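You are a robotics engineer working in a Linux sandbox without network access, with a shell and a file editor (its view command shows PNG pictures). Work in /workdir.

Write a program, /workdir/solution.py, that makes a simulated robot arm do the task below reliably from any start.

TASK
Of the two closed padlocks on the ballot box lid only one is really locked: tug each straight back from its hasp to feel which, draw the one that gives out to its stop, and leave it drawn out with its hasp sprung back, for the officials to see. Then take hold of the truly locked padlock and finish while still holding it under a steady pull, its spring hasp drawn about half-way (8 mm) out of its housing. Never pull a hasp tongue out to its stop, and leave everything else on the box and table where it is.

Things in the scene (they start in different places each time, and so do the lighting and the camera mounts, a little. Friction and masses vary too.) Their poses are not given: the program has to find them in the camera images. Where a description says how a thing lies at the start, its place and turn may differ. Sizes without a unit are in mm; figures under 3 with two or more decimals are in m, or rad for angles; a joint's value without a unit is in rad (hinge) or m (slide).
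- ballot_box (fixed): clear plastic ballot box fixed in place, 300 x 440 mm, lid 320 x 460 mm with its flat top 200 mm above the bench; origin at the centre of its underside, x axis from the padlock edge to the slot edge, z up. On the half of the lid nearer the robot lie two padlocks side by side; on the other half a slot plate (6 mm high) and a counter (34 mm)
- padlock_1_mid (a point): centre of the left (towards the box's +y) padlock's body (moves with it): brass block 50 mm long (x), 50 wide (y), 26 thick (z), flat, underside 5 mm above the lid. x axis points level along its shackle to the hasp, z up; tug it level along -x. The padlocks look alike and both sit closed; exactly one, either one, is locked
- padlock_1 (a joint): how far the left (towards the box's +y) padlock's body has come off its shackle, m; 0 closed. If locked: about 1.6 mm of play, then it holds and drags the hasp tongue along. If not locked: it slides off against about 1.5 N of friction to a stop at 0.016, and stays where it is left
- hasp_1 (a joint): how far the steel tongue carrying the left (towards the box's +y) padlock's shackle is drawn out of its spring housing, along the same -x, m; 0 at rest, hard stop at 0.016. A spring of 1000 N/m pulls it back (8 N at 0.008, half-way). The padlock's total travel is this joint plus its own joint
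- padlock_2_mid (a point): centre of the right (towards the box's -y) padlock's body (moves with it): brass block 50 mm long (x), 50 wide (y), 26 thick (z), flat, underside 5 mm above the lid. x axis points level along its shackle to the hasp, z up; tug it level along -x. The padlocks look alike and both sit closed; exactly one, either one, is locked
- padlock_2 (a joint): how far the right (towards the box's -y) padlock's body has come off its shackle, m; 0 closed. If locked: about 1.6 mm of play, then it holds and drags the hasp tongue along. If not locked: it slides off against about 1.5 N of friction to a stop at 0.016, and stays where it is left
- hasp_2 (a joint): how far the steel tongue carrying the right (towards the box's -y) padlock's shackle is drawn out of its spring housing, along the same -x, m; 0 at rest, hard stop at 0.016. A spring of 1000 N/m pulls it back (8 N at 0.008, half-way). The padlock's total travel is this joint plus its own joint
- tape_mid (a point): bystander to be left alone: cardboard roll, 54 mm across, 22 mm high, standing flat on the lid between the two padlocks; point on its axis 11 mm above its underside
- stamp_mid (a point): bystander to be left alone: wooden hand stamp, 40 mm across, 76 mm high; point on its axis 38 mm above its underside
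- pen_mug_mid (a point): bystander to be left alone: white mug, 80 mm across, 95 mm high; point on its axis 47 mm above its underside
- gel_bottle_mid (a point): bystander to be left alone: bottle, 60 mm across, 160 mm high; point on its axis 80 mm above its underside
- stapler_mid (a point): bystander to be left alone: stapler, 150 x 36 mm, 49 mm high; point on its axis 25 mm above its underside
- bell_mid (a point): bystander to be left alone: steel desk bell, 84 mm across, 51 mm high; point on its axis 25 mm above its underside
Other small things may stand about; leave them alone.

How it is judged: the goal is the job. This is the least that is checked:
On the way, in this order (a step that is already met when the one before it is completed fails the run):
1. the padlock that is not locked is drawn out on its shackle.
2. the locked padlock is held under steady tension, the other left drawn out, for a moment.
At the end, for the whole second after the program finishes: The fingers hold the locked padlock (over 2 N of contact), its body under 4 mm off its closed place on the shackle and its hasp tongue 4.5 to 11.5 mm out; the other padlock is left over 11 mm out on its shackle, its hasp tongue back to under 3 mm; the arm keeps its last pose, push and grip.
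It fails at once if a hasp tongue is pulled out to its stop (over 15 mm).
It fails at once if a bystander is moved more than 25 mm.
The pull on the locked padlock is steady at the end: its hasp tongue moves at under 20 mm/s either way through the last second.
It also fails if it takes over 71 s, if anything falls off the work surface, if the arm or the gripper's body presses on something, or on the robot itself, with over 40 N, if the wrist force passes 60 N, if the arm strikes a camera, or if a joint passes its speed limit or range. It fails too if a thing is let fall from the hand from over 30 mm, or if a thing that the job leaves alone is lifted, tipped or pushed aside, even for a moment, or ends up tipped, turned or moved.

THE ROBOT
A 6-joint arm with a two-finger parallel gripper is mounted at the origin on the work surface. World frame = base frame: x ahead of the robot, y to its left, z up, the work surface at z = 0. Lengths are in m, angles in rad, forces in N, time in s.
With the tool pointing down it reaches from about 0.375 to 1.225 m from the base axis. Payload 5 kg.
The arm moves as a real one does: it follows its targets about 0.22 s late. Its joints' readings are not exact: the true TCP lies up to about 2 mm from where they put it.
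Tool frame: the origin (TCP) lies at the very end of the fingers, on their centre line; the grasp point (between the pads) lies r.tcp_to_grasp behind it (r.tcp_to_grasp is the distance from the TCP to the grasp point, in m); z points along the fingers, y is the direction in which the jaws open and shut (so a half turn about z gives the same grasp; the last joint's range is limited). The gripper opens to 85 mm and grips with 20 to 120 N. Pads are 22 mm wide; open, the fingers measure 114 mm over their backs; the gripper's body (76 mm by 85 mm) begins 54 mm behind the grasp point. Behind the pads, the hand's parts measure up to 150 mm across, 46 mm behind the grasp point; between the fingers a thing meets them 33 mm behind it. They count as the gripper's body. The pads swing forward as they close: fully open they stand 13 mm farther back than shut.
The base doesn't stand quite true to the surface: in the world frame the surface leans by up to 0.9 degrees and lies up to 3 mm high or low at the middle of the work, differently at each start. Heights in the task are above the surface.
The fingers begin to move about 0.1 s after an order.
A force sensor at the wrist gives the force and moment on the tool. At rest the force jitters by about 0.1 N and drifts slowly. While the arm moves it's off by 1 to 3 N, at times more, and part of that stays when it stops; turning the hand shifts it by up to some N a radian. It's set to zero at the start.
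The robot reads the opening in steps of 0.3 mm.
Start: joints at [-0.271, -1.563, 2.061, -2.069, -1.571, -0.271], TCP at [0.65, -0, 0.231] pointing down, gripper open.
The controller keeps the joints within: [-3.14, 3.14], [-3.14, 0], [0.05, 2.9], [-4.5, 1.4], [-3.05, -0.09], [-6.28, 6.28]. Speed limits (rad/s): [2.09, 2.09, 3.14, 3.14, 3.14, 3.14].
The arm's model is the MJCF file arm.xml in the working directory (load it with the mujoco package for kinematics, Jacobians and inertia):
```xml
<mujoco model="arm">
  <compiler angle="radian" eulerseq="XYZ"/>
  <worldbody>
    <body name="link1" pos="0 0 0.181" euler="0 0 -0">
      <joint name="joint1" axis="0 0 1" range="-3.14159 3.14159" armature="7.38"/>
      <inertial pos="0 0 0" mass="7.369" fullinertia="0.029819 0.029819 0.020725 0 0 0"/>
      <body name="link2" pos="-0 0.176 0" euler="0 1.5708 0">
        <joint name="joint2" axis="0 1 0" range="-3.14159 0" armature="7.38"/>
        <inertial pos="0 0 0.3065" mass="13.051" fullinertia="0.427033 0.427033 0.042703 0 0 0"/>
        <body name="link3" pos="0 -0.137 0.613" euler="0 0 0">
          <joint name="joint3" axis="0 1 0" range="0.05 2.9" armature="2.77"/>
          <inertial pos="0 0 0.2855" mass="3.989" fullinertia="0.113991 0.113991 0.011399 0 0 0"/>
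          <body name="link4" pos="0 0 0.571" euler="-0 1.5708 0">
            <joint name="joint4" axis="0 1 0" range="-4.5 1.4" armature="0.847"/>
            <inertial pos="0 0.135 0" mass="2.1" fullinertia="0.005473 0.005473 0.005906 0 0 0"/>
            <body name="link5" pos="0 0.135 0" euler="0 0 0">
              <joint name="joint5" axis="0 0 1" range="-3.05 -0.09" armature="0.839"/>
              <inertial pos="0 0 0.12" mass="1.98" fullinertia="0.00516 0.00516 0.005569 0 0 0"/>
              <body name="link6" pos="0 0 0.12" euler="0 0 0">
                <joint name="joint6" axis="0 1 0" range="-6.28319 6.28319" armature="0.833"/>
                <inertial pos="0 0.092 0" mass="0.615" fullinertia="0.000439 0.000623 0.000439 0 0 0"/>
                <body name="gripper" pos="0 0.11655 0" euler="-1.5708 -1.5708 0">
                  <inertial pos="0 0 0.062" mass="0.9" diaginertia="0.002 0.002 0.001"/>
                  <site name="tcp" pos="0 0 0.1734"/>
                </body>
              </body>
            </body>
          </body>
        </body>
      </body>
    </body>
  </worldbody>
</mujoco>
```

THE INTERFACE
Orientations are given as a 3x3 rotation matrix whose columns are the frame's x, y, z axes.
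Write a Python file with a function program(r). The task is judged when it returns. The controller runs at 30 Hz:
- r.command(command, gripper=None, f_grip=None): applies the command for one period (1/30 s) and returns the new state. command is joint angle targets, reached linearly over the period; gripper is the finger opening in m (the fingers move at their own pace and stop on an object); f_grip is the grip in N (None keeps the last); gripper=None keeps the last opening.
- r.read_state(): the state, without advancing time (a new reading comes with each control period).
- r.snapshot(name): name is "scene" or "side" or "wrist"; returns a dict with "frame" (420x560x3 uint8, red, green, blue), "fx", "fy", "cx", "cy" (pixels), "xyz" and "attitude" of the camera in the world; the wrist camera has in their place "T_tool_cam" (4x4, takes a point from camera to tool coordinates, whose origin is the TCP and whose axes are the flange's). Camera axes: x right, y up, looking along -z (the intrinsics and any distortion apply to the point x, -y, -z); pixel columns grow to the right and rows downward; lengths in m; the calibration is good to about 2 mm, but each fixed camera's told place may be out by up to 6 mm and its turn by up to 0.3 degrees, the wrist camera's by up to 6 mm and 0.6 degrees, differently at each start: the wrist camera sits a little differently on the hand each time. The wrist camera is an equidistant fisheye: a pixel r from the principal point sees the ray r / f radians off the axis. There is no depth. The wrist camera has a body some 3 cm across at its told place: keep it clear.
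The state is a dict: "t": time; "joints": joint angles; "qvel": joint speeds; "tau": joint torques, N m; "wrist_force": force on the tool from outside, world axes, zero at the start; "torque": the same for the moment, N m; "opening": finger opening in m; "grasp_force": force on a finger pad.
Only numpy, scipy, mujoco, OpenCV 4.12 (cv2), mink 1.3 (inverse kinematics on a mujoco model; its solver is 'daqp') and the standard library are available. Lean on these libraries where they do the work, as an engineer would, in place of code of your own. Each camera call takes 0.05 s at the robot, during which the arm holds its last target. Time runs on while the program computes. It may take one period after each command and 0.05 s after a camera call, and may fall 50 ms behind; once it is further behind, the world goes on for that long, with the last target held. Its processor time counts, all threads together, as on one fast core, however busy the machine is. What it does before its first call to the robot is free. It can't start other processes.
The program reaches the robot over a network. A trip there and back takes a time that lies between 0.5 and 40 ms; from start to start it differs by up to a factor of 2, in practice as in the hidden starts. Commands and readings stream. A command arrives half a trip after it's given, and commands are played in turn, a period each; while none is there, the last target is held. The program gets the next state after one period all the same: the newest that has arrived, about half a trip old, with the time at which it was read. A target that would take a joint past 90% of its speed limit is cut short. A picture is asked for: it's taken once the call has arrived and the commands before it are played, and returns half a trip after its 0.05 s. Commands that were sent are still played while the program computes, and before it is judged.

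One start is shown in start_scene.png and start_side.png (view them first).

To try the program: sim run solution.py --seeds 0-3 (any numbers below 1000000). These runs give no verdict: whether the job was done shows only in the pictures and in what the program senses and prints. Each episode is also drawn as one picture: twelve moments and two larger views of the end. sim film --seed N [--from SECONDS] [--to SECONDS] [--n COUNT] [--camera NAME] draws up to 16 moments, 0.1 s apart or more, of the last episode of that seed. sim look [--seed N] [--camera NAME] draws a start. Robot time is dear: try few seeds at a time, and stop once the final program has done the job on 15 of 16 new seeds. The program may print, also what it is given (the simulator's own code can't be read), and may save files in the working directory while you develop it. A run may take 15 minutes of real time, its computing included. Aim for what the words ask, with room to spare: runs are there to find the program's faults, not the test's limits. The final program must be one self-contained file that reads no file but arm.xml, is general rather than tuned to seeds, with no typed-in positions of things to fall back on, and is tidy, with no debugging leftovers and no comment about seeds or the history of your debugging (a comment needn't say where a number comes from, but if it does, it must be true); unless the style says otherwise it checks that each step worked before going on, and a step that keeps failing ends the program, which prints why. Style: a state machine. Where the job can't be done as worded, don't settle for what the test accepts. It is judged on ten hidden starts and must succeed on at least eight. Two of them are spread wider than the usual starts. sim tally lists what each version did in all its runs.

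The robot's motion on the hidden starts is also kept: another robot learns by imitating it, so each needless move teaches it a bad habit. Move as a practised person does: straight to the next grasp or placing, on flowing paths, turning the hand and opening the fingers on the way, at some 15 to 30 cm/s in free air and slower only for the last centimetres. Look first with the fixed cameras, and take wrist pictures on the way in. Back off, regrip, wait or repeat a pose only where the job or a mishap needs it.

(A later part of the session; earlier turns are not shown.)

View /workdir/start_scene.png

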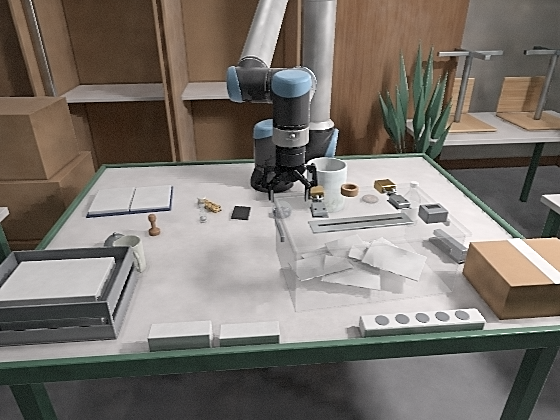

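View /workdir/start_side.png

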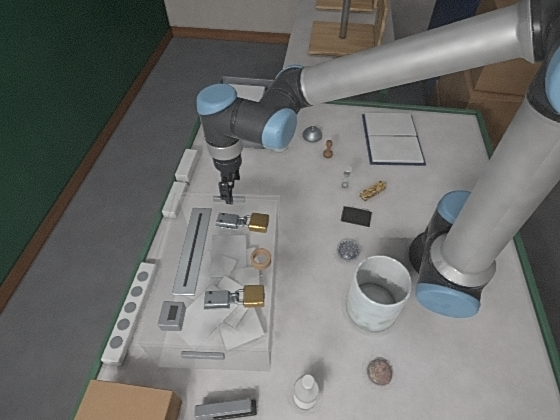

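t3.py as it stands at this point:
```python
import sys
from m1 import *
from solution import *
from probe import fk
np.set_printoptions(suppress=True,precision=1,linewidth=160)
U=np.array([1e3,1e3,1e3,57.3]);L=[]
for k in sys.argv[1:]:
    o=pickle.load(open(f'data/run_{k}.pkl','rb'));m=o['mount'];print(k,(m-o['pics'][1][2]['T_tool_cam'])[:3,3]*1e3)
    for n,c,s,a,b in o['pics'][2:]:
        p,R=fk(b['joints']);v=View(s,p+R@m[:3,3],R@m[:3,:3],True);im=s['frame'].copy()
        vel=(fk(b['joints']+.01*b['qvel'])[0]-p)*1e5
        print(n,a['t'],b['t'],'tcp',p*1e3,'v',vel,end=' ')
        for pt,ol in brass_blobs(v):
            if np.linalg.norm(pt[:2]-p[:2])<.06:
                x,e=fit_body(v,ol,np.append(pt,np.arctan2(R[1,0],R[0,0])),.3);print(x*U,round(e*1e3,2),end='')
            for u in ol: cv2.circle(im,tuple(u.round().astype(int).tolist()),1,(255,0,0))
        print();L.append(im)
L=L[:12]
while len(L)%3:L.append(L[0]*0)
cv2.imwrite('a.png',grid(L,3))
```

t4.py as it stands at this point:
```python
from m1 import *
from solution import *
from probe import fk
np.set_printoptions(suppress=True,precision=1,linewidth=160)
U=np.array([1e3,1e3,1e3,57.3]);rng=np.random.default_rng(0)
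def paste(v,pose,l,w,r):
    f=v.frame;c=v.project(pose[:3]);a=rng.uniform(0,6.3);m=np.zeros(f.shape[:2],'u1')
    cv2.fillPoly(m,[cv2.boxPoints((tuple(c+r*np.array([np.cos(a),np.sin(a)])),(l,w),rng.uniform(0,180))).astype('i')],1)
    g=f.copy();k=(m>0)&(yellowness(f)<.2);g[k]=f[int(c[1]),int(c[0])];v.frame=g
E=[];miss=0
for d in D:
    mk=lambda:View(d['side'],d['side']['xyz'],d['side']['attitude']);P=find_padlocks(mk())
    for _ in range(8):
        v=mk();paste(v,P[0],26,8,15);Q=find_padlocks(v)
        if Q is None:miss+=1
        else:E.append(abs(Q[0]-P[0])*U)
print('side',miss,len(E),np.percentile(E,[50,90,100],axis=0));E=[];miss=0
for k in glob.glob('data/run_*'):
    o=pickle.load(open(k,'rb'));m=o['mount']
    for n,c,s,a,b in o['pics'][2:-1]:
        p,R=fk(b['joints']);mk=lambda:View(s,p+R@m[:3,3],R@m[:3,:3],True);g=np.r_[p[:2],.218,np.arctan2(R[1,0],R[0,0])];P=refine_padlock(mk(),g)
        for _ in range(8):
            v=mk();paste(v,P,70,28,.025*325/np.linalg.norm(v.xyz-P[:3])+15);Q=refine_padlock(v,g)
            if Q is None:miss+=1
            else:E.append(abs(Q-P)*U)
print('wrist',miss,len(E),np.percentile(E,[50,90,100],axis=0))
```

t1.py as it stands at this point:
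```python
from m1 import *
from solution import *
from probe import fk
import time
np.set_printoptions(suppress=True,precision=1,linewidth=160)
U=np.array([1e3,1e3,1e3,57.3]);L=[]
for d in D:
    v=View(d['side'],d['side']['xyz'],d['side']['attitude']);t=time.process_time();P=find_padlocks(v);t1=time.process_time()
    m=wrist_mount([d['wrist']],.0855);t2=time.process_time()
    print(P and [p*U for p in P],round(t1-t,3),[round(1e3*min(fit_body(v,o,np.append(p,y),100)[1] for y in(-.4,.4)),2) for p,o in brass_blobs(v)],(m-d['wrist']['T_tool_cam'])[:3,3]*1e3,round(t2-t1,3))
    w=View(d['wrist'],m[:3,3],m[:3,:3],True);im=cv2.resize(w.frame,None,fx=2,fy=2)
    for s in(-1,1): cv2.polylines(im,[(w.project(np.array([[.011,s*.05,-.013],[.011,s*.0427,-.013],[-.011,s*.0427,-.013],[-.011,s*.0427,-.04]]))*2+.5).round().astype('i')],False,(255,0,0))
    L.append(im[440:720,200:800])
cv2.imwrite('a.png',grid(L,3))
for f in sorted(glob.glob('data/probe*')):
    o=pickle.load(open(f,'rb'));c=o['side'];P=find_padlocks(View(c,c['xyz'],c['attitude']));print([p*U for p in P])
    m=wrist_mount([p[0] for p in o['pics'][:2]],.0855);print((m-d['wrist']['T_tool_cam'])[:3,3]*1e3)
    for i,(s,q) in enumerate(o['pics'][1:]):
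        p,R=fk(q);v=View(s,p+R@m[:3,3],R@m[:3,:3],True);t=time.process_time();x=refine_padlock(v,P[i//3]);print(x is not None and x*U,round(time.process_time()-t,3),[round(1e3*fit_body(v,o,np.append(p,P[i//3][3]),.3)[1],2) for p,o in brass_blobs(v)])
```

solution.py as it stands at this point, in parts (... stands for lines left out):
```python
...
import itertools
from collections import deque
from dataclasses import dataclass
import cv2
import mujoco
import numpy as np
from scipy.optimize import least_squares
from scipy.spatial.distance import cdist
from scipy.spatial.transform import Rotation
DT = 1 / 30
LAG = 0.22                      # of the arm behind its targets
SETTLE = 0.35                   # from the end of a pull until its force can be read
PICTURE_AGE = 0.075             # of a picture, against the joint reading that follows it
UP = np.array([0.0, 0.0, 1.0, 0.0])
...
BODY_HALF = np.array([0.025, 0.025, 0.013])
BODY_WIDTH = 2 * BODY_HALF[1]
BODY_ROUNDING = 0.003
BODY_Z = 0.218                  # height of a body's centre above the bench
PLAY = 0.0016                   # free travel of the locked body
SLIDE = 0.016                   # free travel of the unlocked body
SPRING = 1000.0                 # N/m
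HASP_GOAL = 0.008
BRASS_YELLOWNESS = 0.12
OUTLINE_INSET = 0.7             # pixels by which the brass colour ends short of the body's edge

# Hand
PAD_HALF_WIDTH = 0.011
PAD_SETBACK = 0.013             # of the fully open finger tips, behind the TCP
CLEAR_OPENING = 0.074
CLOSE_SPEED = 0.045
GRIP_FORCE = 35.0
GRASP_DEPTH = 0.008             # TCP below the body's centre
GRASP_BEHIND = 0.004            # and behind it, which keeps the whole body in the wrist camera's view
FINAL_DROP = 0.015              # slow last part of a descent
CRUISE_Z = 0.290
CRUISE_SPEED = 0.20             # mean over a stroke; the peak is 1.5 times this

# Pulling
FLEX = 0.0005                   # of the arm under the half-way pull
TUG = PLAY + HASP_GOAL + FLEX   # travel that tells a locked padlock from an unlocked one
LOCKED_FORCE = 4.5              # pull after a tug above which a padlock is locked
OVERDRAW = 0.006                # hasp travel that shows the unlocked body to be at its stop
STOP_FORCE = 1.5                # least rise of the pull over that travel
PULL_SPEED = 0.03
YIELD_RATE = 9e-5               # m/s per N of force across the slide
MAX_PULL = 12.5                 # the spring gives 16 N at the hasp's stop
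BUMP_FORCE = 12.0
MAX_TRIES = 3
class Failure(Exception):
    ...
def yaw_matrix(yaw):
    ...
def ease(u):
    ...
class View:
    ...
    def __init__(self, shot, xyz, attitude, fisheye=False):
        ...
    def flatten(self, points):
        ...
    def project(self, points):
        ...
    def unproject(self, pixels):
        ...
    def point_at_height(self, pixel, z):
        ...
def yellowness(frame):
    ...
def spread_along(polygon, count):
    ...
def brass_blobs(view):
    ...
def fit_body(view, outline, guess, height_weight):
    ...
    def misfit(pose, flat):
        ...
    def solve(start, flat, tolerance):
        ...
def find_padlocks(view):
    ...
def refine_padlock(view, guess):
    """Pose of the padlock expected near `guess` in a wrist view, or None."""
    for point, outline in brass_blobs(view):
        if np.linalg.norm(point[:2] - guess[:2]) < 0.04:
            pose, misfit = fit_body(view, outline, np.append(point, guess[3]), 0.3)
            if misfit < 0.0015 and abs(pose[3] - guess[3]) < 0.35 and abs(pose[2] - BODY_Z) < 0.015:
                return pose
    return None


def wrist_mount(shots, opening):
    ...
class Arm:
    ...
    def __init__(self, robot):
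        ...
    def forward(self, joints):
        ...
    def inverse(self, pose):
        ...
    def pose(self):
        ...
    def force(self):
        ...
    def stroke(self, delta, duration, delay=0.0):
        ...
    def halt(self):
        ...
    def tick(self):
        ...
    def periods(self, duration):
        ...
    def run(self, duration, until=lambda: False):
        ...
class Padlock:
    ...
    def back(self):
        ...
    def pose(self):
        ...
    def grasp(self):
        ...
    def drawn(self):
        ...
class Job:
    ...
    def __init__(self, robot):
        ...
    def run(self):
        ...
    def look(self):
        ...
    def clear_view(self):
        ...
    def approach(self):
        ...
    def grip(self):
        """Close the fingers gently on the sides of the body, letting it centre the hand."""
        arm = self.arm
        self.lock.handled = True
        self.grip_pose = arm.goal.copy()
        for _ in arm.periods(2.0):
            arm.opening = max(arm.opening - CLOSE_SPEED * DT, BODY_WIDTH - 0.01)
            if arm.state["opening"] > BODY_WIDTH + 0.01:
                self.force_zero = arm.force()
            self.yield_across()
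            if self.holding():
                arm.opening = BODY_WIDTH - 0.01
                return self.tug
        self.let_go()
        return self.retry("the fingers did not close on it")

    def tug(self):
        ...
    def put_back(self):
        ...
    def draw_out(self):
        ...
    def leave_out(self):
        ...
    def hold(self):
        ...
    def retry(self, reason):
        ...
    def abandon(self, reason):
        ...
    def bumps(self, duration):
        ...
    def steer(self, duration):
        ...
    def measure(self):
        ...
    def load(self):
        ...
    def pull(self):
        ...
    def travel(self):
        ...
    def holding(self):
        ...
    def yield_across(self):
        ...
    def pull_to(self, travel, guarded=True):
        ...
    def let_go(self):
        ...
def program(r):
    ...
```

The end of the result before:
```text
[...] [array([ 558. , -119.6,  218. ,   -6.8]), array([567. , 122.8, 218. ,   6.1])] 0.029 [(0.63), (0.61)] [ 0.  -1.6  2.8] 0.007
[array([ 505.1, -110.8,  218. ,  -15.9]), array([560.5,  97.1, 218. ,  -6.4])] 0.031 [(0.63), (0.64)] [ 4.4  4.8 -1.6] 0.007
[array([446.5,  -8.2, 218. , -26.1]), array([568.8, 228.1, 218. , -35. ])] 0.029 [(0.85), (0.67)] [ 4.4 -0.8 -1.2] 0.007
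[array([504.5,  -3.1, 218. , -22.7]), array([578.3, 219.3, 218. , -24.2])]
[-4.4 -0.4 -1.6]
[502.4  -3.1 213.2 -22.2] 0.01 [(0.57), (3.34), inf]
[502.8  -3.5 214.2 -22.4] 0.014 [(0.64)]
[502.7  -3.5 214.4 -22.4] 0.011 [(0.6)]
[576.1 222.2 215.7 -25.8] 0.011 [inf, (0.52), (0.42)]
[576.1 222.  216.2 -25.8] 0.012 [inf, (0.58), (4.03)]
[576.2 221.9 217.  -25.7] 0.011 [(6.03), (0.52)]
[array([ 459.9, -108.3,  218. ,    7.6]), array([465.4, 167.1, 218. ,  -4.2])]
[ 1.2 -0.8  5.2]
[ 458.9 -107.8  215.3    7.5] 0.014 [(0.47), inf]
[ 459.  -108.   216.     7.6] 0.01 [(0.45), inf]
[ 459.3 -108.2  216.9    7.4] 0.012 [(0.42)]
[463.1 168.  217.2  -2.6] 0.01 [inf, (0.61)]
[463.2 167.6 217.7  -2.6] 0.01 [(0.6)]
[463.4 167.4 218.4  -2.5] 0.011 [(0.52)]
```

```bash
cd /workdir; sed -i 's/LOCKED_FORCE = 4.5/LOCKED_FORCE = 4.0/; s/                return self.tug$/                return self.draw_out if self.lock.out > TUG else self.tug/' solution.py; cat solution.py devtail.py > dev.py; sim run dev.py --seeds 2,3,9,11; python t3.py 0.40960 0.38086 0.44020 0.41712
```

View /workdir/a.png

```text
seed 2: ran (11.55 s)
  peaks (forces smoothed over 0.04 s; joint_speed as a share of its limit): {'wrist_N': 8.32, 'joint_speed': 0.37}
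  printed:
    left padlock gives (2.0 N)
    left padlock left 15.9 mm out
    right padlock holds (7.1 N)
    holding the right padlock at 7.1 N
    done at 9.6667
    key 0.40960
seed 3: ran (16.62 s, 0.05 s of it while the program computed)
  peaks (forces smoothed over 0.04 s; joint_speed as a share of its limit): {'wrist_N': 9.18, 'joint_speed': 0.32}
  printed:
    left padlock holds (7.2 N)
    right padlock gives (1.3 N)
    right padlock left 16.0 mm out
    left padlock holds (6.9 N)
    holding the left padlock at 6.9 N
    done at 14.75
    key 0.38086
seed 9: ran (16.22 s)
  peaks (forces smoothed over 0.04 s; joint_speed as a share of its limit): {'wrist_N': 7.9, 'joint_speed': 0.25}
  printed:
    left padlock holds (7.6 N)
    right padlock gives (1.0 N)
    right padlock left 15.8 mm out
    left padlock holds (7.4 N)
    holding the left padlock at 7.4 N
    done at 14.3333
    key 0.44020
seed 11: ran (16.78 s)
  peaks (forces smoothed over 0.04 s; joint_speed as a share of its limit): {'wrist_N': 8.48, 'joint_speed': 0.29}
  printed:
    right padlock holds (7.7 N)
    left padlock gives (1.2 N)
    left padlock left 15.8 mm out
    right padlock holds (7.4 N)
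    holding the right padlock at 7.4 N
    done at 14.9
    key 0.41712
seed 2 drawn, picture: /workdir/pics/film_22_2.png
seed 3 drawn, picture: /workdir/pics/film_22_3.png
seed 9 drawn, picture: /workdir/pics/film_22_9.png
seed 11 drawn, picture: /workdir/pics/film_22_11.png
4 run
0.40960 [5.6 0.  0. ]
approach 1.2417 1.3167 tcp [545.9 133.1 287.1] v [-67.5  78.7 -42.1] [527.6 142.1 213.5 -33. ] 0.61
approach 2.05 2.125 tcp [529.2 137.9 216.6] v [ -2.4  -1.  -49. ] [532.1 136.1 214.  -31.7] 0.49
leave_out 5.4917 5.5667 tcp [514.7 146.9 209.9] v [ 0.5 -0.3  0. ] [518.7 144.6 217.3 -31.8] 0.51
approach 7.1667 7.25 tcp [424.9 -79.2 286.7] v [-30.2 -65.8 -43.3] [421.2 -99.  210.4 -30.7] 0.55
approach 7.9833 8.0667 tcp [420.1 -91.9 214.8] v [ -1.1  -0.7 -46.1] [423.8 -93.9 211.1 -30. ] 0.49
end 10.1667 10.2417 tcp [412.  -87.1 208.6] v [ 0.1 -0.  -0. ] [415.3 -88.8 214.3 -30.3] 0.67
0.38086 [0.4 0.8 3.6]
approach 1.3083 1.375 tcp [501.4  91.8 287.3] v [-82.3  47.6 -43.5] [488.5 101.1 210.2 -20.5] 0.65
approach 2.1083 2.175 tcp [490.9  98.6 215. ] v [ -0.6   0.2 -47.9] [493.8  97.2 210.7 -19.7] 0.56
approach 6.4083 6.475 tcp [ 432.2 -151.1  286.9] v [-20.2 -71.6 -42.5] [ 432.8 -167.   208.   -13.7] 0.61
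approach 7.2083 7.275 tcp [ 430.3 -160.6  213.9] v [ -0.2   0.9 -48.2] [ 434.3 -163.2  209.1  -13.6] 0.58
leave_out 10.6417 10.7167 tcp [ 414.3 -158.4  207.3] v [ 0.3 -0.4  0.3] [ 418.8 -159.2  211.8  -13.3] 0.55
approach 13.1167 13.1833 tcp [490.1  98.5 215.5] v [ -1.    0.3 -49.1] [493.2  97.4 210.8 -19.8] 0.58
end 15.25 15.3167 tcp [480.9 101.7 208.5] v [ 0.3 -0.2  0.4] [484.7 100.5 213.6 -19.9] 0.71
0.44020 [ 0.  -1.6  2.4]
approach 1.125 1.2 tcp [570.2 113.1 286.5] v [-56.1  72.5 -40.8] [561.6 117.  207.4   7.5] 0.61
approach 1.9333 2.0 tcp [561.9 111.3 213.5] v [ -0.6  -2.5 -48.2] [566.6 110.8 210.1   7. ] 0.54
approach 6.1 6.1667 tcp [ 554.7 -119.7  286.9] v [ -5.7 -87.2 -41.9] [ 554.9 -140.3  212.4   -7.8] 0.68
approach 6.9 6.9667 tcp [ 551.5 -133.1  216.1] v [ -0.8  -0.3 -48.7] [ 555.9 -134.6  211.8   -7.7] 0.51
leave_out 10.3333 10.4 tcp [ 535.6 -131.8  208.8] v [ 0.7 -0.9  0.5] [ 540.4 -132.3  215.8   -7.5] 0.58
approach 12.7 12.7667 tcp [562.7 110.4 215.2] v [ -0.3  -0.1 -48.1] [565.9 111.  210.1   7. ] 0.53
end 14.8333 14.9083 tcp [553.2 109.1 208.3] v [0.  0.1 0. ] [556.9 109.8 213.1   6.8] 0.56
0.41712 [ 4.4 -0.8 -1.2]
approach 1.3667 1.45 tcp [453.8  -6.3 287.2] v [-84.2   0.  -45.6] [432.2  -6.4 206.9 -30.2] 0.7
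approach 2.1833 2.2583 tcp [435.3  -4.8 213.4] v [ -2.6   1.5 -49.6] [440.5  -6.6 208.8 -28.8] 0.51
approach 6.4917 6.575 tcp [555.6 223.5 286.7] v [ 30.9  66.6 -46. ] [565.8 237.7 205.1 -35.7] 0.3
approach 7.3083 7.3833 tcp [560.2 235.  212.6] v [ -0.3   0.6 -48.7] [563.6 230.4 208.4 -35.4] 0.55
leave_out 10.75 10.825 tcp [546.8 242.2 207.1] v [ 0.  -0.2 -0.3] [550.7 239.5 212.1 -35.3] 0.53
approach 13.2583 13.3333 tcp [437.2  -4.8 214.6] v [ -0.7   0.1 -49. ] [440.   -6.4 208.8 -28.9] 0.54
end 15.4 15.475 tcp [428.6  -0.1 207.5] v [ 0.   0.1 -0.6] [432.2  -1.8 212.3 -28.9] 0.63
```

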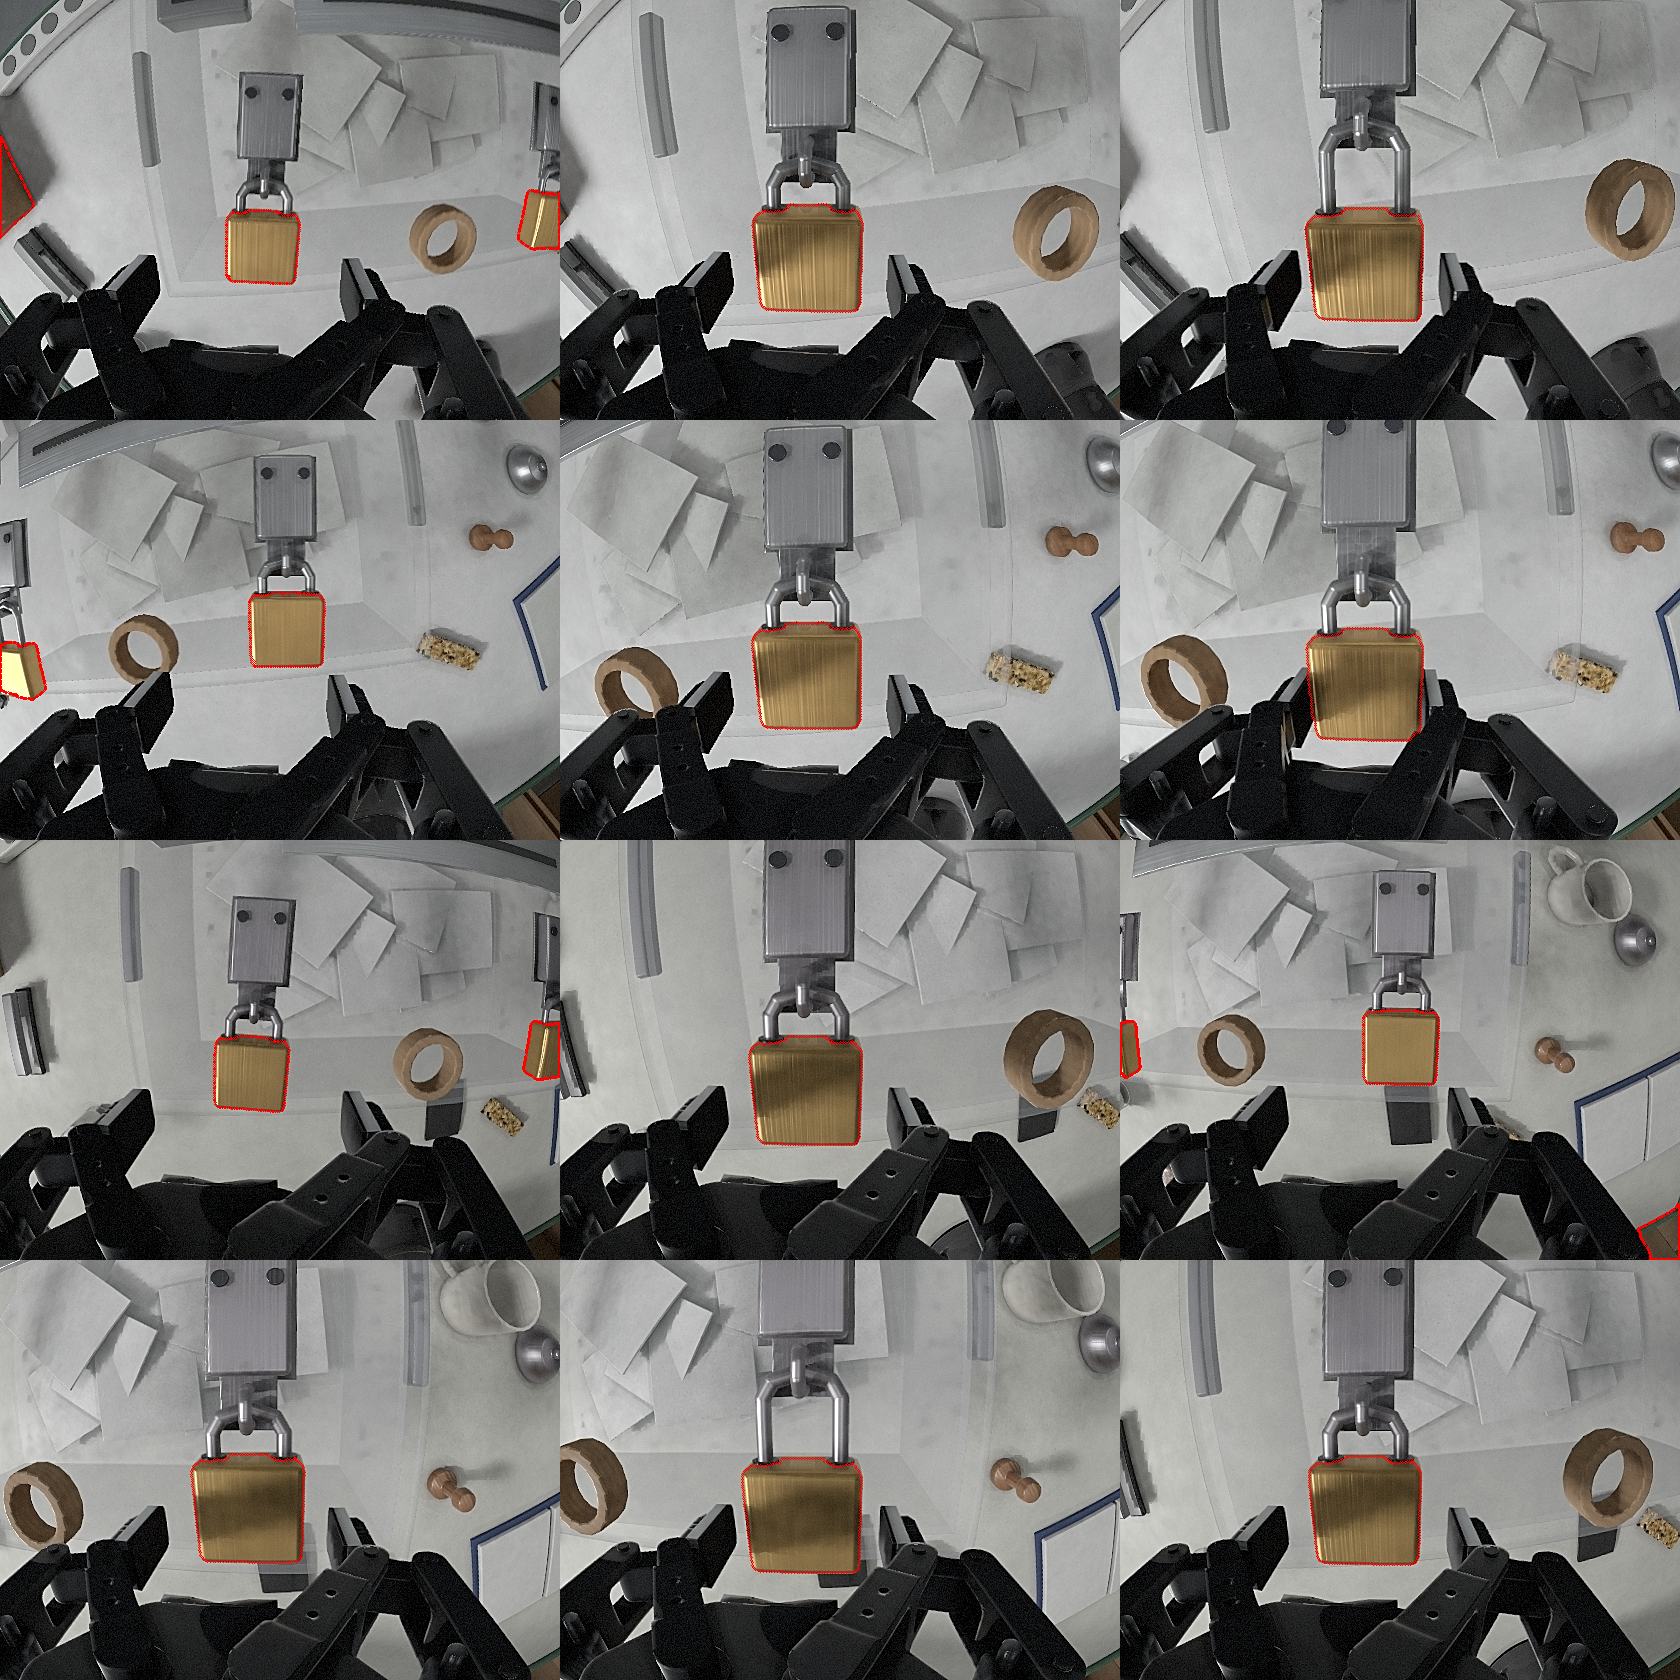

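```bash
cd /workdir; sed -i 's/OUTLINE_INSET = 0.7/OUTLINE_INSET = 0.9/; s/abs(pose\[2\] - BODY_Z) < 0.015/abs(pose[2] - BODY_Z) < 0.022/' solution.py; python t4.py; python t1.py | sed 's/np.float64//g' | head -12 | cut -c78-
cat solution.py devtail.py > dev.py; cat >> dev.py <<'E'
def _flaky(f,bad):
    n=[0]
    def g(*a):
        n[0]+=1
        return None if n[0] in bad else f(*a)
    return g
find_padlocks=_flaky(find_padlocks,{1}); refine_padlock=_flaky(refine_padlock,{1,4})
E
sim run dev.py --seeds 1; sed -n 1,60p solution.py; sed -n '/^class Job/,$p' solution.py
```

```text
side 3 93 [[ 0.5  0.5  0.   1.2]
 [ 1.3  1.6  0.   4.2]
 [ 3.8  4.4  0.  13.2]]
wrist 0 272 [[0.5 0.2 1.1 0.2]
 [1.4 0.9 3.5 0.7]
 [2.9 2.  8.8 1.8]]
] 0.033 [(0.97), (0.94)] [ 4.  -0.8  3.6] 0.007
039 [inf, (0.81), (0.63), (4.68)] [3.6 5.2 2. ] 0.006
033 [(1.07), (0.84), inf] [5.6 0.  0. ] 0.006
] 0.034 [inf, (0.61), (0.48)] [-0.4  0.8  3.6] 0.007
037 [(0.73), (0.78), (4.58)] [-0.4  0.8 -3.6] 0.007
029 [(0.86), (0.87)] [-4.4 -0.4 -1.6] 0.008
] 0.026 [(0.69), (1.25)] [ 0.4 -1.2  6.8] 0.007
025 [(0.45), (0.65)] [0.8 2.8 2.4] 0.007
03 [(0.73), (0.6)] [2.8 2.8 2.4] 0.007
] 0.026 [(0.68), (0.54)] [ 0.  -1.6  2.8] 0.006
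] 0.024 [(0.65), (0.86)] [ 4.4  4.8 -1.6] 0.006
027 [(0.59), (0.57)] [ 4.4 -0.8 -1.2] 0.007
seed 1: ran (17.67 s)
  peaks (forces smoothed over 0.04 s; joint_speed as a share of its limit): {'wrist_N': 8.25, 'joint_speed': 0.27}
  printed:
    right padlock: not seen from above
    right padlock gives (1.8 N)
    right padlock: not seen to stay drawn out
    right padlock left 15.9 mm out
    left padlock holds (7.3 N)
    holding the left padlock at 7.3 N
    done at 15.7917
    key 0.42902
seed 1 drawn, picture: /workdir/pics/film_23_1.png
1 run
"""Feel which of two padlocks is locked, draw the other out, and hold the locked one under tension.

The hand always points down, so a pose is (x, y, z, yaw), for the TCP and for a padlock alike.
"""
import itertools
from collections import deque
from dataclasses import dataclass

import cv2
import mujoco
import numpy as np
from scipy.optimize import least_squares
from scipy.spatial.distance import cdist
from scipy.spatial.transform import Rotation

DT = 1 / 30
LAG = 0.22                      # of the arm behind its targets
SETTLE = 0.35                   # from the end of a pull until its force can be read
PICTURE_AGE = 0.075             # of a picture, against the joint reading that follows it
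UP = np.array([0.0, 0.0, 1.0, 0.0])

# Padlocks and hasps
BODY_HALF = np.array([0.025, 0.025, 0.013])
BODY_WIDTH = 2 * BODY_HALF[1]
BODY_ROUNDING = 0.003
BODY_Z = 0.218                  # height of a body's centre above the bench
PLAY = 0.0016                   # free travel of the locked body
SLIDE = 0.016                   # free travel of the unlocked body
SPRING = 1000.0                 # N/m
HASP_GOAL = 0.008
BRASS_YELLOWNESS = 0.12
OUTLINE_INSET = 0.9             # pixels by which the brass colour ends short of the body's edge

# Hand
PAD_HALF_WIDTH = 0.011
PAD_SETBACK = 0.013             # of the fully open finger tips, behind the TCP
CLEAR_OPENING = 0.074
CLOSE_SPEED = 0.045
GRIP_FORCE = 35.0
GRASP_DEPTH = 0.008             # TCP below the body's centre
GRASP_BEHIND = 0.004            # and behind it, which keeps the whole body in the wrist camera's view
FINAL_DROP = 0.015              # slow last part of a descent
CRUISE_Z = 0.290
CRUISE_SPEED = 0.20             # mean over a stroke; the peak is 1.5 times this

# Pulling
FLEX = 0.0005                   # of the arm under the half-way pull
TUG = PLAY + HASP_GOAL + FLEX   # travel that tells a locked padlock from an unlocked one
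LOCKED_FORCE = 4.0              # pull after a tug above which a padlock is locked
OVERDRAW = 0.006                # hasp travel that shows the unlocked body to be at its stop
STOP_FORCE = 1.5                # least rise of the pull over that travel
PULL_SPEED = 0.03
YIELD_RATE = 9e-5               # m/s per N of force across the slide
MAX_PULL = 12.5                 # the spring gives 16 N at the hasp's stop
BUMP_FORCE = 12.0
MAX_TRIES = 3


class Failure(Exception):
    """The job cannot go on."""
class Job:
    """State machine: each state is a method that returns the next state, or None at the end."""

    def __init__(self, robot):
        self.robot = robot
        self.arm = Arm(robot)
        self.lock = self.other = None
        self.first_wrist_shot = self.mount = None
        self.force_zero = self.grip_pose = None
        self.looks = 0

    def run(self):
        state = self.look
        while state:
            state = state()

    # States

    def look(self):
        """Find both padlocks with the side camera and choose the nearer."""
        self.looks += 1
        shot = self.robot.snapshot("side")
        poses = find_padlocks(View(shot, shot["xyz"], shot["attitude"]))
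        if poses is None:
            if self.looks == MAX_TRIES:
                raise Failure("the side camera does not show two padlocks")
            return self.clear_view
        self.first_wrist_shot = self.robot.snapshot("wrist")
        self.lock, self.other = sorted(map(Padlock, ("right", "left"), poses),
                                       key=lambda lock: np.linalg.norm((lock.pose - self.arm.goal)[:2]))
        return self.approach

    def clear_view(self):
        """Lift the hand, which may be hiding a padlock."""
        self.arm.stroke(0.10 * UP, 0.6)
        self.arm.run(0.6 + LAG)
        return self.look

    def approach(self):
        """Rise, cross and come down round the padlock in one arc, steered by wrist pictures."""
        arm, lock = self.arm, self.lock
        lock.approaches += 1
        if lock.approaches > MAX_TRIES + 1:
            raise Failure(f"too many tries at the {lock.name} padlock")
        across = (lock.grasp - arm.goal) * (1, 1, 0, 1)
        duration = max(np.linalg.norm(across[:2]) / CRUISE_SPEED, abs(across[3]), 0.8)
        rise = CRUISE_Z - arm.goal[2]
        delay = 0.27 if arm.goal[2] < BODY_Z + 0.005 else 0.13
        arm.stroke(rise * UP, 0.55 if rise > 0 else duration)
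        arm.stroke(across, duration, delay)
        if self.bumps(delay + duration - 0.13):
            return self.retry("the hand met something on the way")

        arm.stroke((lock.grasp[2] + FINAL_DROP - CRUISE_Z) * UP, 0.75)
        arm.stroke(-FINAL_DROP * UP, 0.6, 0.4)
        arm.run(0.2)
        if not lock.handled and not self.steer(0.35):
            return self.retry("not seen from above")
        arm.opening = CLEAR_OPENING
        if self.bumps(0.75):
            return self.retry("the fingers met something on the way down")
        if not self.steer(0.2):
            return self.retry("not seen between the fingers")
        return self.grip

    def grip(self):
        """Close the fingers gently on the sides of the body, letting it centre the hand."""
        arm = self.arm
        self.lock.handled = True
        self.grip_pose = arm.goal.copy()
        for _ in arm.periods(2.0):
            arm.opening = max(arm.opening - CLOSE_SPEED * DT, BODY_WIDTH - 0.01)
            if arm.state["opening"] > BODY_WIDTH + 0.01:
                self.force_zero = arm.force()
            self.yield_across()
            if self.holding():
                arm.opening = BODY_WIDTH - 0.01
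                return self.draw_out if self.lock.out > TUG else self.tug
        self.let_go()
        return self.retry("the fingers did not close on it")

    def tug(self):
        """Pull far enough to feel the hasp spring, if the padlock is locked."""
        if not self.pull_to(TUG):
            return self.abandon("the tug jammed or lost its grip")
        locked = self.pull() > LOCKED_FORCE
        print(f"{self.lock.name} padlock {'holds' if locked else 'gives'} ({self.pull():.1f} N)")
        if self.other.drawn:
            return self.hold if locked else self.abandon("it gives, but so did the other")
        return self.put_back if locked else self.draw_out

    def put_back(self):
        """Let the locked padlock's hasp close gently, and turn to the other padlock."""
        self.pull_to(0.0005)
        self.let_go()
        self.lock, self.other = self.other, self.lock
        return self.approach

    def draw_out(self):
        """Slide the body out until the rising pull shows that it is at its stop."""
        sliding = self.pull()
        if not self.pull_to(SLIDE + OVERDRAW):
            return self.abandon("the draw jammed or lost its grip")
        if self.pull() < sliding + STOP_FORCE:
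            self.pull_to(SLIDE + 1.5 * OVERDRAW)
        return self.leave_out

    def leave_out(self):
        """Ease the hasp home before letting go, lest its snap jerk the body back in; then check."""
        lock = self.lock
        self.pull_to(SLIDE + 0.0005)
        self.let_go()
        lock.out = SLIDE
        if not (self.measure() and lock.drawn):
            return self.retry("not seen to stay drawn out")
        print(f"{lock.name} padlock left {1000 * lock.out:.1f} mm out")
        self.lock, self.other = self.other, self.lock
        return self.approach

    def hold(self):
        """Check that the hasp is about half-way out, and trim the pull if it is not."""
        for _ in range(MAX_TRIES):
            short = HASP_GOAL - self.pull() / SPRING
            if abs(short) < 0.002 and self.holding():
                print(f"holding the {self.lock.name} padlock at {self.pull():.1f} N")
                return None
            self.pull_to(np.clip(self.travel() + short / 2, TUG - 0.003, TUG + 0.003))
        return self.abandon("the pull does not settle at half-way")

    # Shared steps

    def retry(self, reason):
        print(f"{self.lock.name} padlock: {reason}")
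        return self.approach

    def abandon(self, reason):
        """Take the tension off, let go and start on this padlock again."""
        self.pull_to(self.lock.out, guarded=False)
        self.let_go()
        return self.retry(reason)

    def bumps(self, duration):
        """Carry on moving for a time, but stop and return True if the hand meets something."""
        self.force_zero = self.arm.state["wrist_force"]
        bumped = self.arm.run(duration, until=lambda: np.linalg.norm(self.load()) > BUMP_FORCE)
        if bumped:
            self.arm.halt()
        return bumped

    def steer(self, duration):
        """Bend the path towards where the wrist camera sees the padlock; stop and return False if it does not."""
        seen = self.measure()
        if seen:
            self.arm.stroke(self.lock.grasp - self.arm.goal, duration)
        else:
            self.arm.halt()
        return seen

    def measure(self):
        """Update the current padlock from a wrist picture; returns whether it was seen."""
        lock = self.lock
        shot = self.robot.snapshot("wrist")
        state = self.robot.read_state()
        if self.mount is None:
            self.mount = wrist_mount([self.first_wrist_shot, shot], state["opening"])
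        position, attitude = self.arm.forward(state["joints"] - PICTURE_AGE * state["qvel"])
        view = View(shot, position + attitude @ self.mount[:3, 3], attitude @ self.mount[:3, :3], fisheye=True)
        pose = refine_padlock(view, lock.pose)
        if pose is None:
            return False
        if lock.handled:
            lock.out = max((pose - lock.closed) @ lock.back, 0.0)
        elif not self.other.handled:  # the side camera errs alike on both padlocks
            self.other.closed[:3] += (pose - lock.closed)[:3]
        lock.closed = pose - lock.out * lock.back
        return True

    def load(self):
        """Force on the hand in the padlock's axes."""
        return (self.arm.force() - self.force_zero) @ yaw_matrix(self.lock.closed[3])

    def pull(self):
        return self.load()[0]

    def travel(self):
        """How far from its closed place the held body is being drawn."""
        return self.lock.out + (self.arm.goal - self.grip_pose) @ self.lock.back

    def holding(self):
        state = self.arm.state
        return abs(state["opening"] - BODY_WIDTH) < 0.005 and state["grasp_force"] > 0.3 * GRIP_FORCE

    def yield_across(self):
        """Give way for one period to forces across the padlock's slide."""
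        load = self.load()
        excess = (load - np.clip(load, -2.0, 2.0)) * (0, 1, 1)
        self.arm.goal[:3] += yaw_matrix(self.lock.closed[3]) @ excess * YIELD_RATE * DT

    def pull_to(self, travel, guarded=True):
        """Move the held body along its slide, yielding across it. False if it jams or the grip is lost."""
        arm, lock = self.arm, self.lock
        distance = travel - self.travel()
        duration = 0.2 + abs(distance) / PULL_SPEED
        arm.stroke(distance * lock.back, duration)
        for _ in arm.periods(duration + (SETTLE if distance > 0 else LAG)):
            if guarded and (self.pull() > MAX_PULL or not self.holding()):
                arm.halt()
                return False
            self.yield_across()
        return True

    def let_go(self):
        arm = self.arm
        arm.opening = CLEAR_OPENING
        if not arm.run(1.5, until=lambda: arm.state["opening"] > BODY_WIDTH + 0.012):
            raise Failure("the fingers do not open")


def program(r):
    cv2.setNumThreads(1)
    try:
        Job(r).run()
    except Failure as failure:
        print(f"stopped: {failure}")
```

```bash
cd /workdir; sed -i 's/self.pull_to(0.0005)/self.pull_to(SLACK, guarded=False)/; s/self.pull_to(SLIDE + 0.0005)/self.pull_to(SLIDE + SLACK, guarded=False)/; s/TUG - 0.003, TUG + 0.003/TUG - 0.002, TUG + 0.002/; s/^PULL_SPEED = 0.03/SLACK = 0.0005                  # left when easing a hasp home, so as not to push on it\nPULL_SPEED = 0.03/' solution.py; grep -n SLACK solution.py; sim run solution.py --seeds 100-107
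```

```text
52:SLACK = 0.0005                  # left when easing a hasp home, so as not to push on it
422:        self.pull_to(SLACK, guarded=False)
439:        self.pull_to(SLIDE + SLACK, guarded=False)
seed 100: ran (10.95 s)
  peaks (forces smoothed over 0.04 s; joint_speed as a share of its limit): {'wrist_N': 8.02, 'joint_speed': 0.25}
  printed:
    left padlock gives (1.6 N)
    left padlock left 16.0 mm out
    right padlock holds (7.3 N)
    holding the right padlock at 7.3 N
seed 101: ran (10.96 s)
  peaks (forces smoothed over 0.04 s; joint_speed as a share of its limit): {'wrist_N': 9.38, 'joint_speed': 0.32}
  printed:
    left padlock gives (2.1 N)
    left padlock left 16.0 mm out
    right padlock holds (6.9 N)
    holding the right padlock at 6.9 N
seed 102: ran (15.98 s)
  peaks (forces smoothed over 0.04 s; joint_speed as a share of its limit): {'wrist_N': 7.89, 'joint_speed': 0.26}
  printed:
    right padlock holds (7.6 N)
    left padlock gives (1.3 N)
    left padlock left 16.2 mm out
    right padlock holds (7.8 N)
    holding the right padlock at 7.8 N
seed 103: ran (15.77 s)
  peaks (forces smoothed over 0.04 s; joint_speed as a share of its limit): {'wrist_N': 8.34, 'joint_speed': 0.3}
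  printed:
    left padlock holds (7.7 N)
    right padlock gives (1.4 N)
    right padlock left 15.2 mm out
    left padlock holds (7.0 N)
    holding the left padlock at 7.0 N
seed 104: ran (15.85 s)
  peaks (forces smoothed over 0.04 s; joint_speed as a share of its limit): {'wrist_N': 10.06, 'joint_speed': 0.28}
  printed:
    right padlock holds (7.4 N)
    left padlock gives (1.7 N)
    left padlock left 16.1 mm out
    right padlock holds (7.3 N)
    holding the right padlock at 7.3 N
seed 105: ran (16.18 s)
  peaks (forces smoothed over 0.04 s; joint_speed as a share of its limit): {'wrist_N': 8.17, 'joint_speed': 0.3}
  printed:
    right padlock holds (7.5 N)
    left padlock gives (1.5 N)
    left padlock left 15.9 mm out
    right padlock holds (6.6 N)
    holding the right padlock at 6.6 N
seed 106: ran (11.72 s)
  peaks (forces smoothed over 0.04 s; joint_speed as a share of its limit): {'wrist_N': 8.75, 'joint_speed': 0.22}
  printed:
    left padlock gives (1.7 N)
    left padlock left 16.0 mm out
    right padlock holds (7.6 N)
    holding the right padlock at 7.6 N
seed 107: ran (16.67 s)
  peaks (forces smoothed over 0.04 s; joint_speed as a share of its limit): {'wrist_N': 7.99, 'joint_speed': 0.23}
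  printed:
    left padlock holds (7.4 N)
    right padlock gives (2.0 N)
    right padlock left 15.9 mm out
    left padlock holds (7.7 N)
    holding the left padlock at 7.7 N
seed 100 drawn, picture: /workdir/pics/film_31_100.png
seed 101 drawn, picture: /workdir/pics/film_31_101.png
seed 102 drawn, picture: /workdir/pics/film_31_102.png
seed 103 drawn, picture: /workdir/pics/film_31_103.png
seed 104 drawn, picture: /workdir/pics/film_31_104.png
seed 105 drawn, picture: /workdir/pics/film_31_105.png
seed 106 drawn, picture: /workdir/pics/film_31_106.png
seed 107 drawn, picture: /workdir/pics/film_31_107.png
8 run
```

View /workdir/pics/film_31_103.png

```bash
cd /workdir; sim run solution.py --seeds 108-115; sim tally
```

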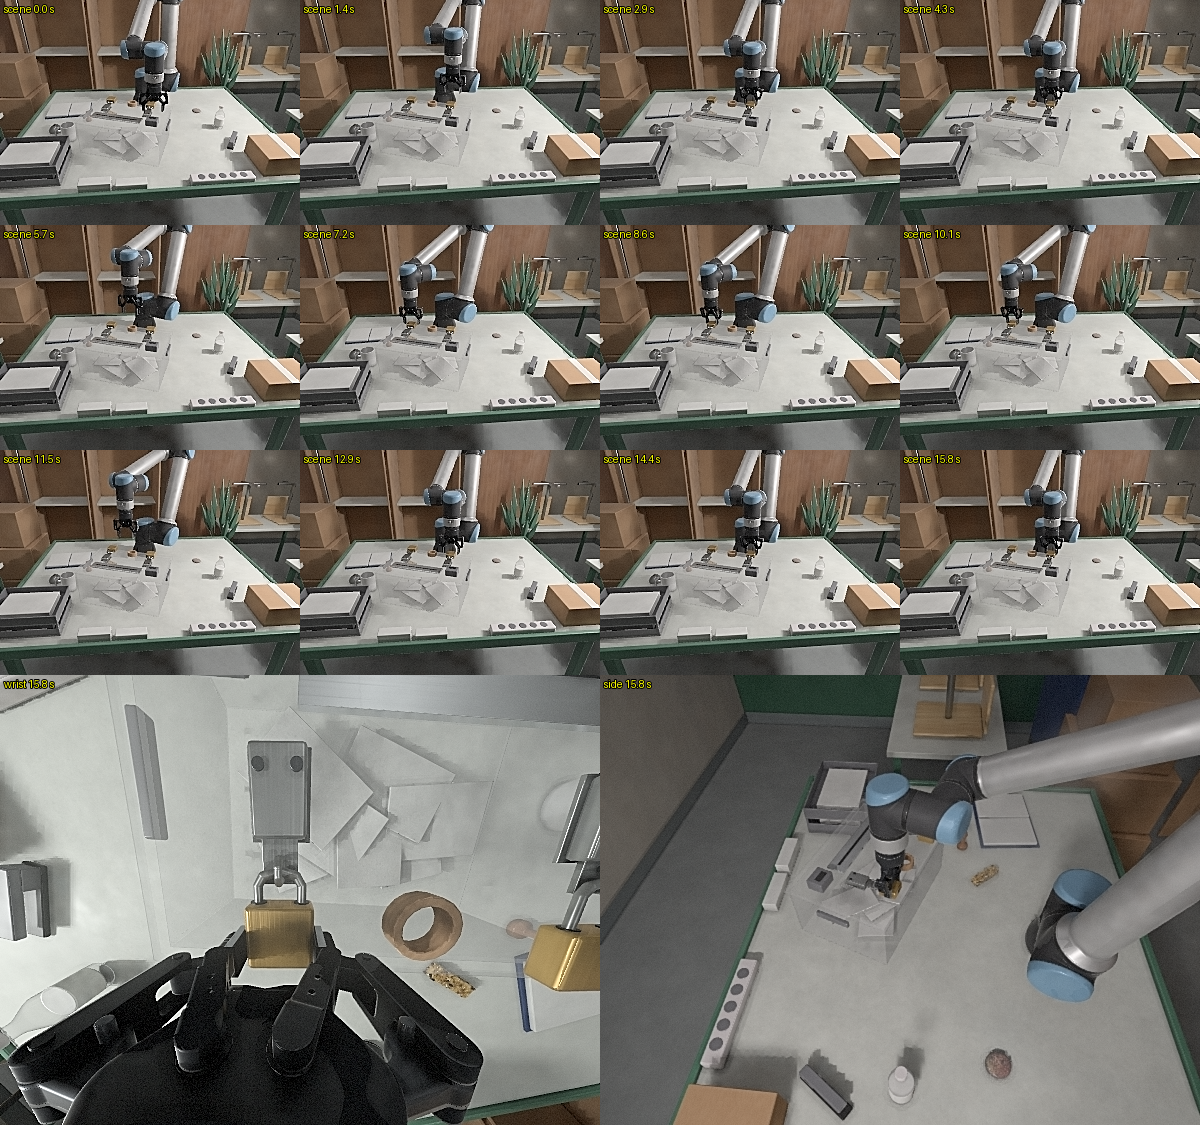

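```text
seed 108: ran (11.07 s)
  peaks (forces smoothed over 0.04 s; joint_speed as a share of its limit): {'wrist_N': 9.19, 'joint_speed': 0.3}
  printed:
    right padlock gives (1.7 N)
    right padlock left 16.1 mm out
    left padlock holds (6.8 N)
    holding the left padlock at 6.8 N
seed 109: ran (15.92 s)
  peaks (forces smoothed over 0.04 s; joint_speed as a share of its limit): {'wrist_N': 7.97, 'joint_speed': 0.33}
  printed:
    right padlock holds (7.7 N)
    left padlock gives (1.7 N)
    left padlock left 16.1 mm out
    right padlock holds (7.3 N)
    holding the right padlock at 7.3 N
seed 110: ran (16.07 s)
  peaks (forces smoothed over 0.04 s; joint_speed as a share of its limit): {'wrist_N': 9.48, 'joint_speed': 0.29}
  printed:
    right padlock holds (7.2 N)
    left padlock gives (1.4 N)
    left padlock left 16.0 mm out
    right padlock holds (7.3 N)
    holding the right padlock at 7.3 N
seed 111: ran (15.76 s)
  peaks (forces smoothed over 0.04 s; joint_speed as a share of its limit): {'wrist_N': 7.96, 'joint_speed': 0.28}
  printed:
    left padlock holds (7.5 N)
    right padlock gives (1.4 N)
    right padlock left 16.1 mm out
    left padlock holds (7.0 N)
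    holding the left padlock at 7.0 N
seed 112: ran (15.48 s)
  peaks (forces smoothed over 0.04 s; joint_speed as a share of its limit): {'wrist_N': 56.81, 'joint_speed': 0.27}
  printed:
    right padlock holds (7.5 N)
    left padlock gives (1.5 N)
    left padlock left 15.3 mm out
    right padlock holds (7.4 N)
    holding the right padlock at 7.4 N
seed 113: ran (11.02 s)
  peaks (forces smoothed over 0.04 s; joint_speed as a share of its limit): {'wrist_N': 8.19, 'joint_speed': 0.28}
  printed:
    left padlock gives (1.8 N)
    left padlock left 16.1 mm out
    right padlock holds (7.3 N)
    holding the right padlock at 7.3 N
seed 114: ran (11.3 s)
  peaks (forces smoothed over 0.04 s; joint_speed as a share of its limit): {'wrist_N': 8.58, 'joint_speed': 0.28}
  printed:
    left padlock gives (1.8 N)
    left padlock left 16.0 mm out
    right padlock holds (7.5 N)
    holding the right padlock at 7.5 N
seed 115: ran (10.92 s)
  peaks (forces smoothed over 0.04 s; joint_speed as a share of its limit): {'wrist_N': 8.01, 'joint_speed': 0.24}
  printed:
    left padlock gives (1.4 N)
    left padlock left 15.9 mm out
    right padlock holds (7.4 N)
    holding the right padlock at 7.4 N
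seed 108 drawn, picture: /workdir/pics/film_39_108.png
seed 109 drawn, picture: /workdir/pics/film_39_109.png
seed 110 drawn, picture: /workdir/pics/film_39_110.png
seed 111 drawn, picture: /workdir/pics/film_39_111.png
seed 112 drawn, picture: /workdir/pics/film_39_112.png
seed 113 drawn, picture: /workdir/pics/film_39_113.png
seed 114 drawn, picture: /workdir/pics/film_39_114.png
seed 115 drawn, picture: /workdir/pics/film_39_115.png
8 run
version 1, grab.py: 12 runs, on seeds 0-11; peak wrist force 0 N, highest fall 0 mm, largest shift of a thing to be left alone 0 mm
version 2, probe.py: 2 runs, on seeds 5-6; peak wrist force 1 N, highest fall 0 mm, largest shift of a thing to be left alone 59 mm
version 3, dev.py: 2 runs, on seeds 0-1; peak wrist force 60 N, highest fall 0 mm, largest shift of a thing to be left alone 54 mm
version 4, dev.py: 2 runs, on seeds 0-1; peak wrist force 10 N, highest fall 0 mm, largest shift of a thing to be left alone 54 mm
version 5, dev.py: 4 runs, on seeds 2-3,9,11; peak wrist force 9 N, highest fall 0 mm, largest shift of a thing to be left alone 53 mm
version 6, dev.py: 1 runs, on seeds 1; peak wrist force 8 N, highest fall 0 mm, largest shift of a thing to be left alone 16 mm
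version 7, solution.py as it stands: 16 runs, on seeds 100-115; peak wrist force 57 N, highest fall 0 mm, largest shift of a thing to be left alone 85 mm
```

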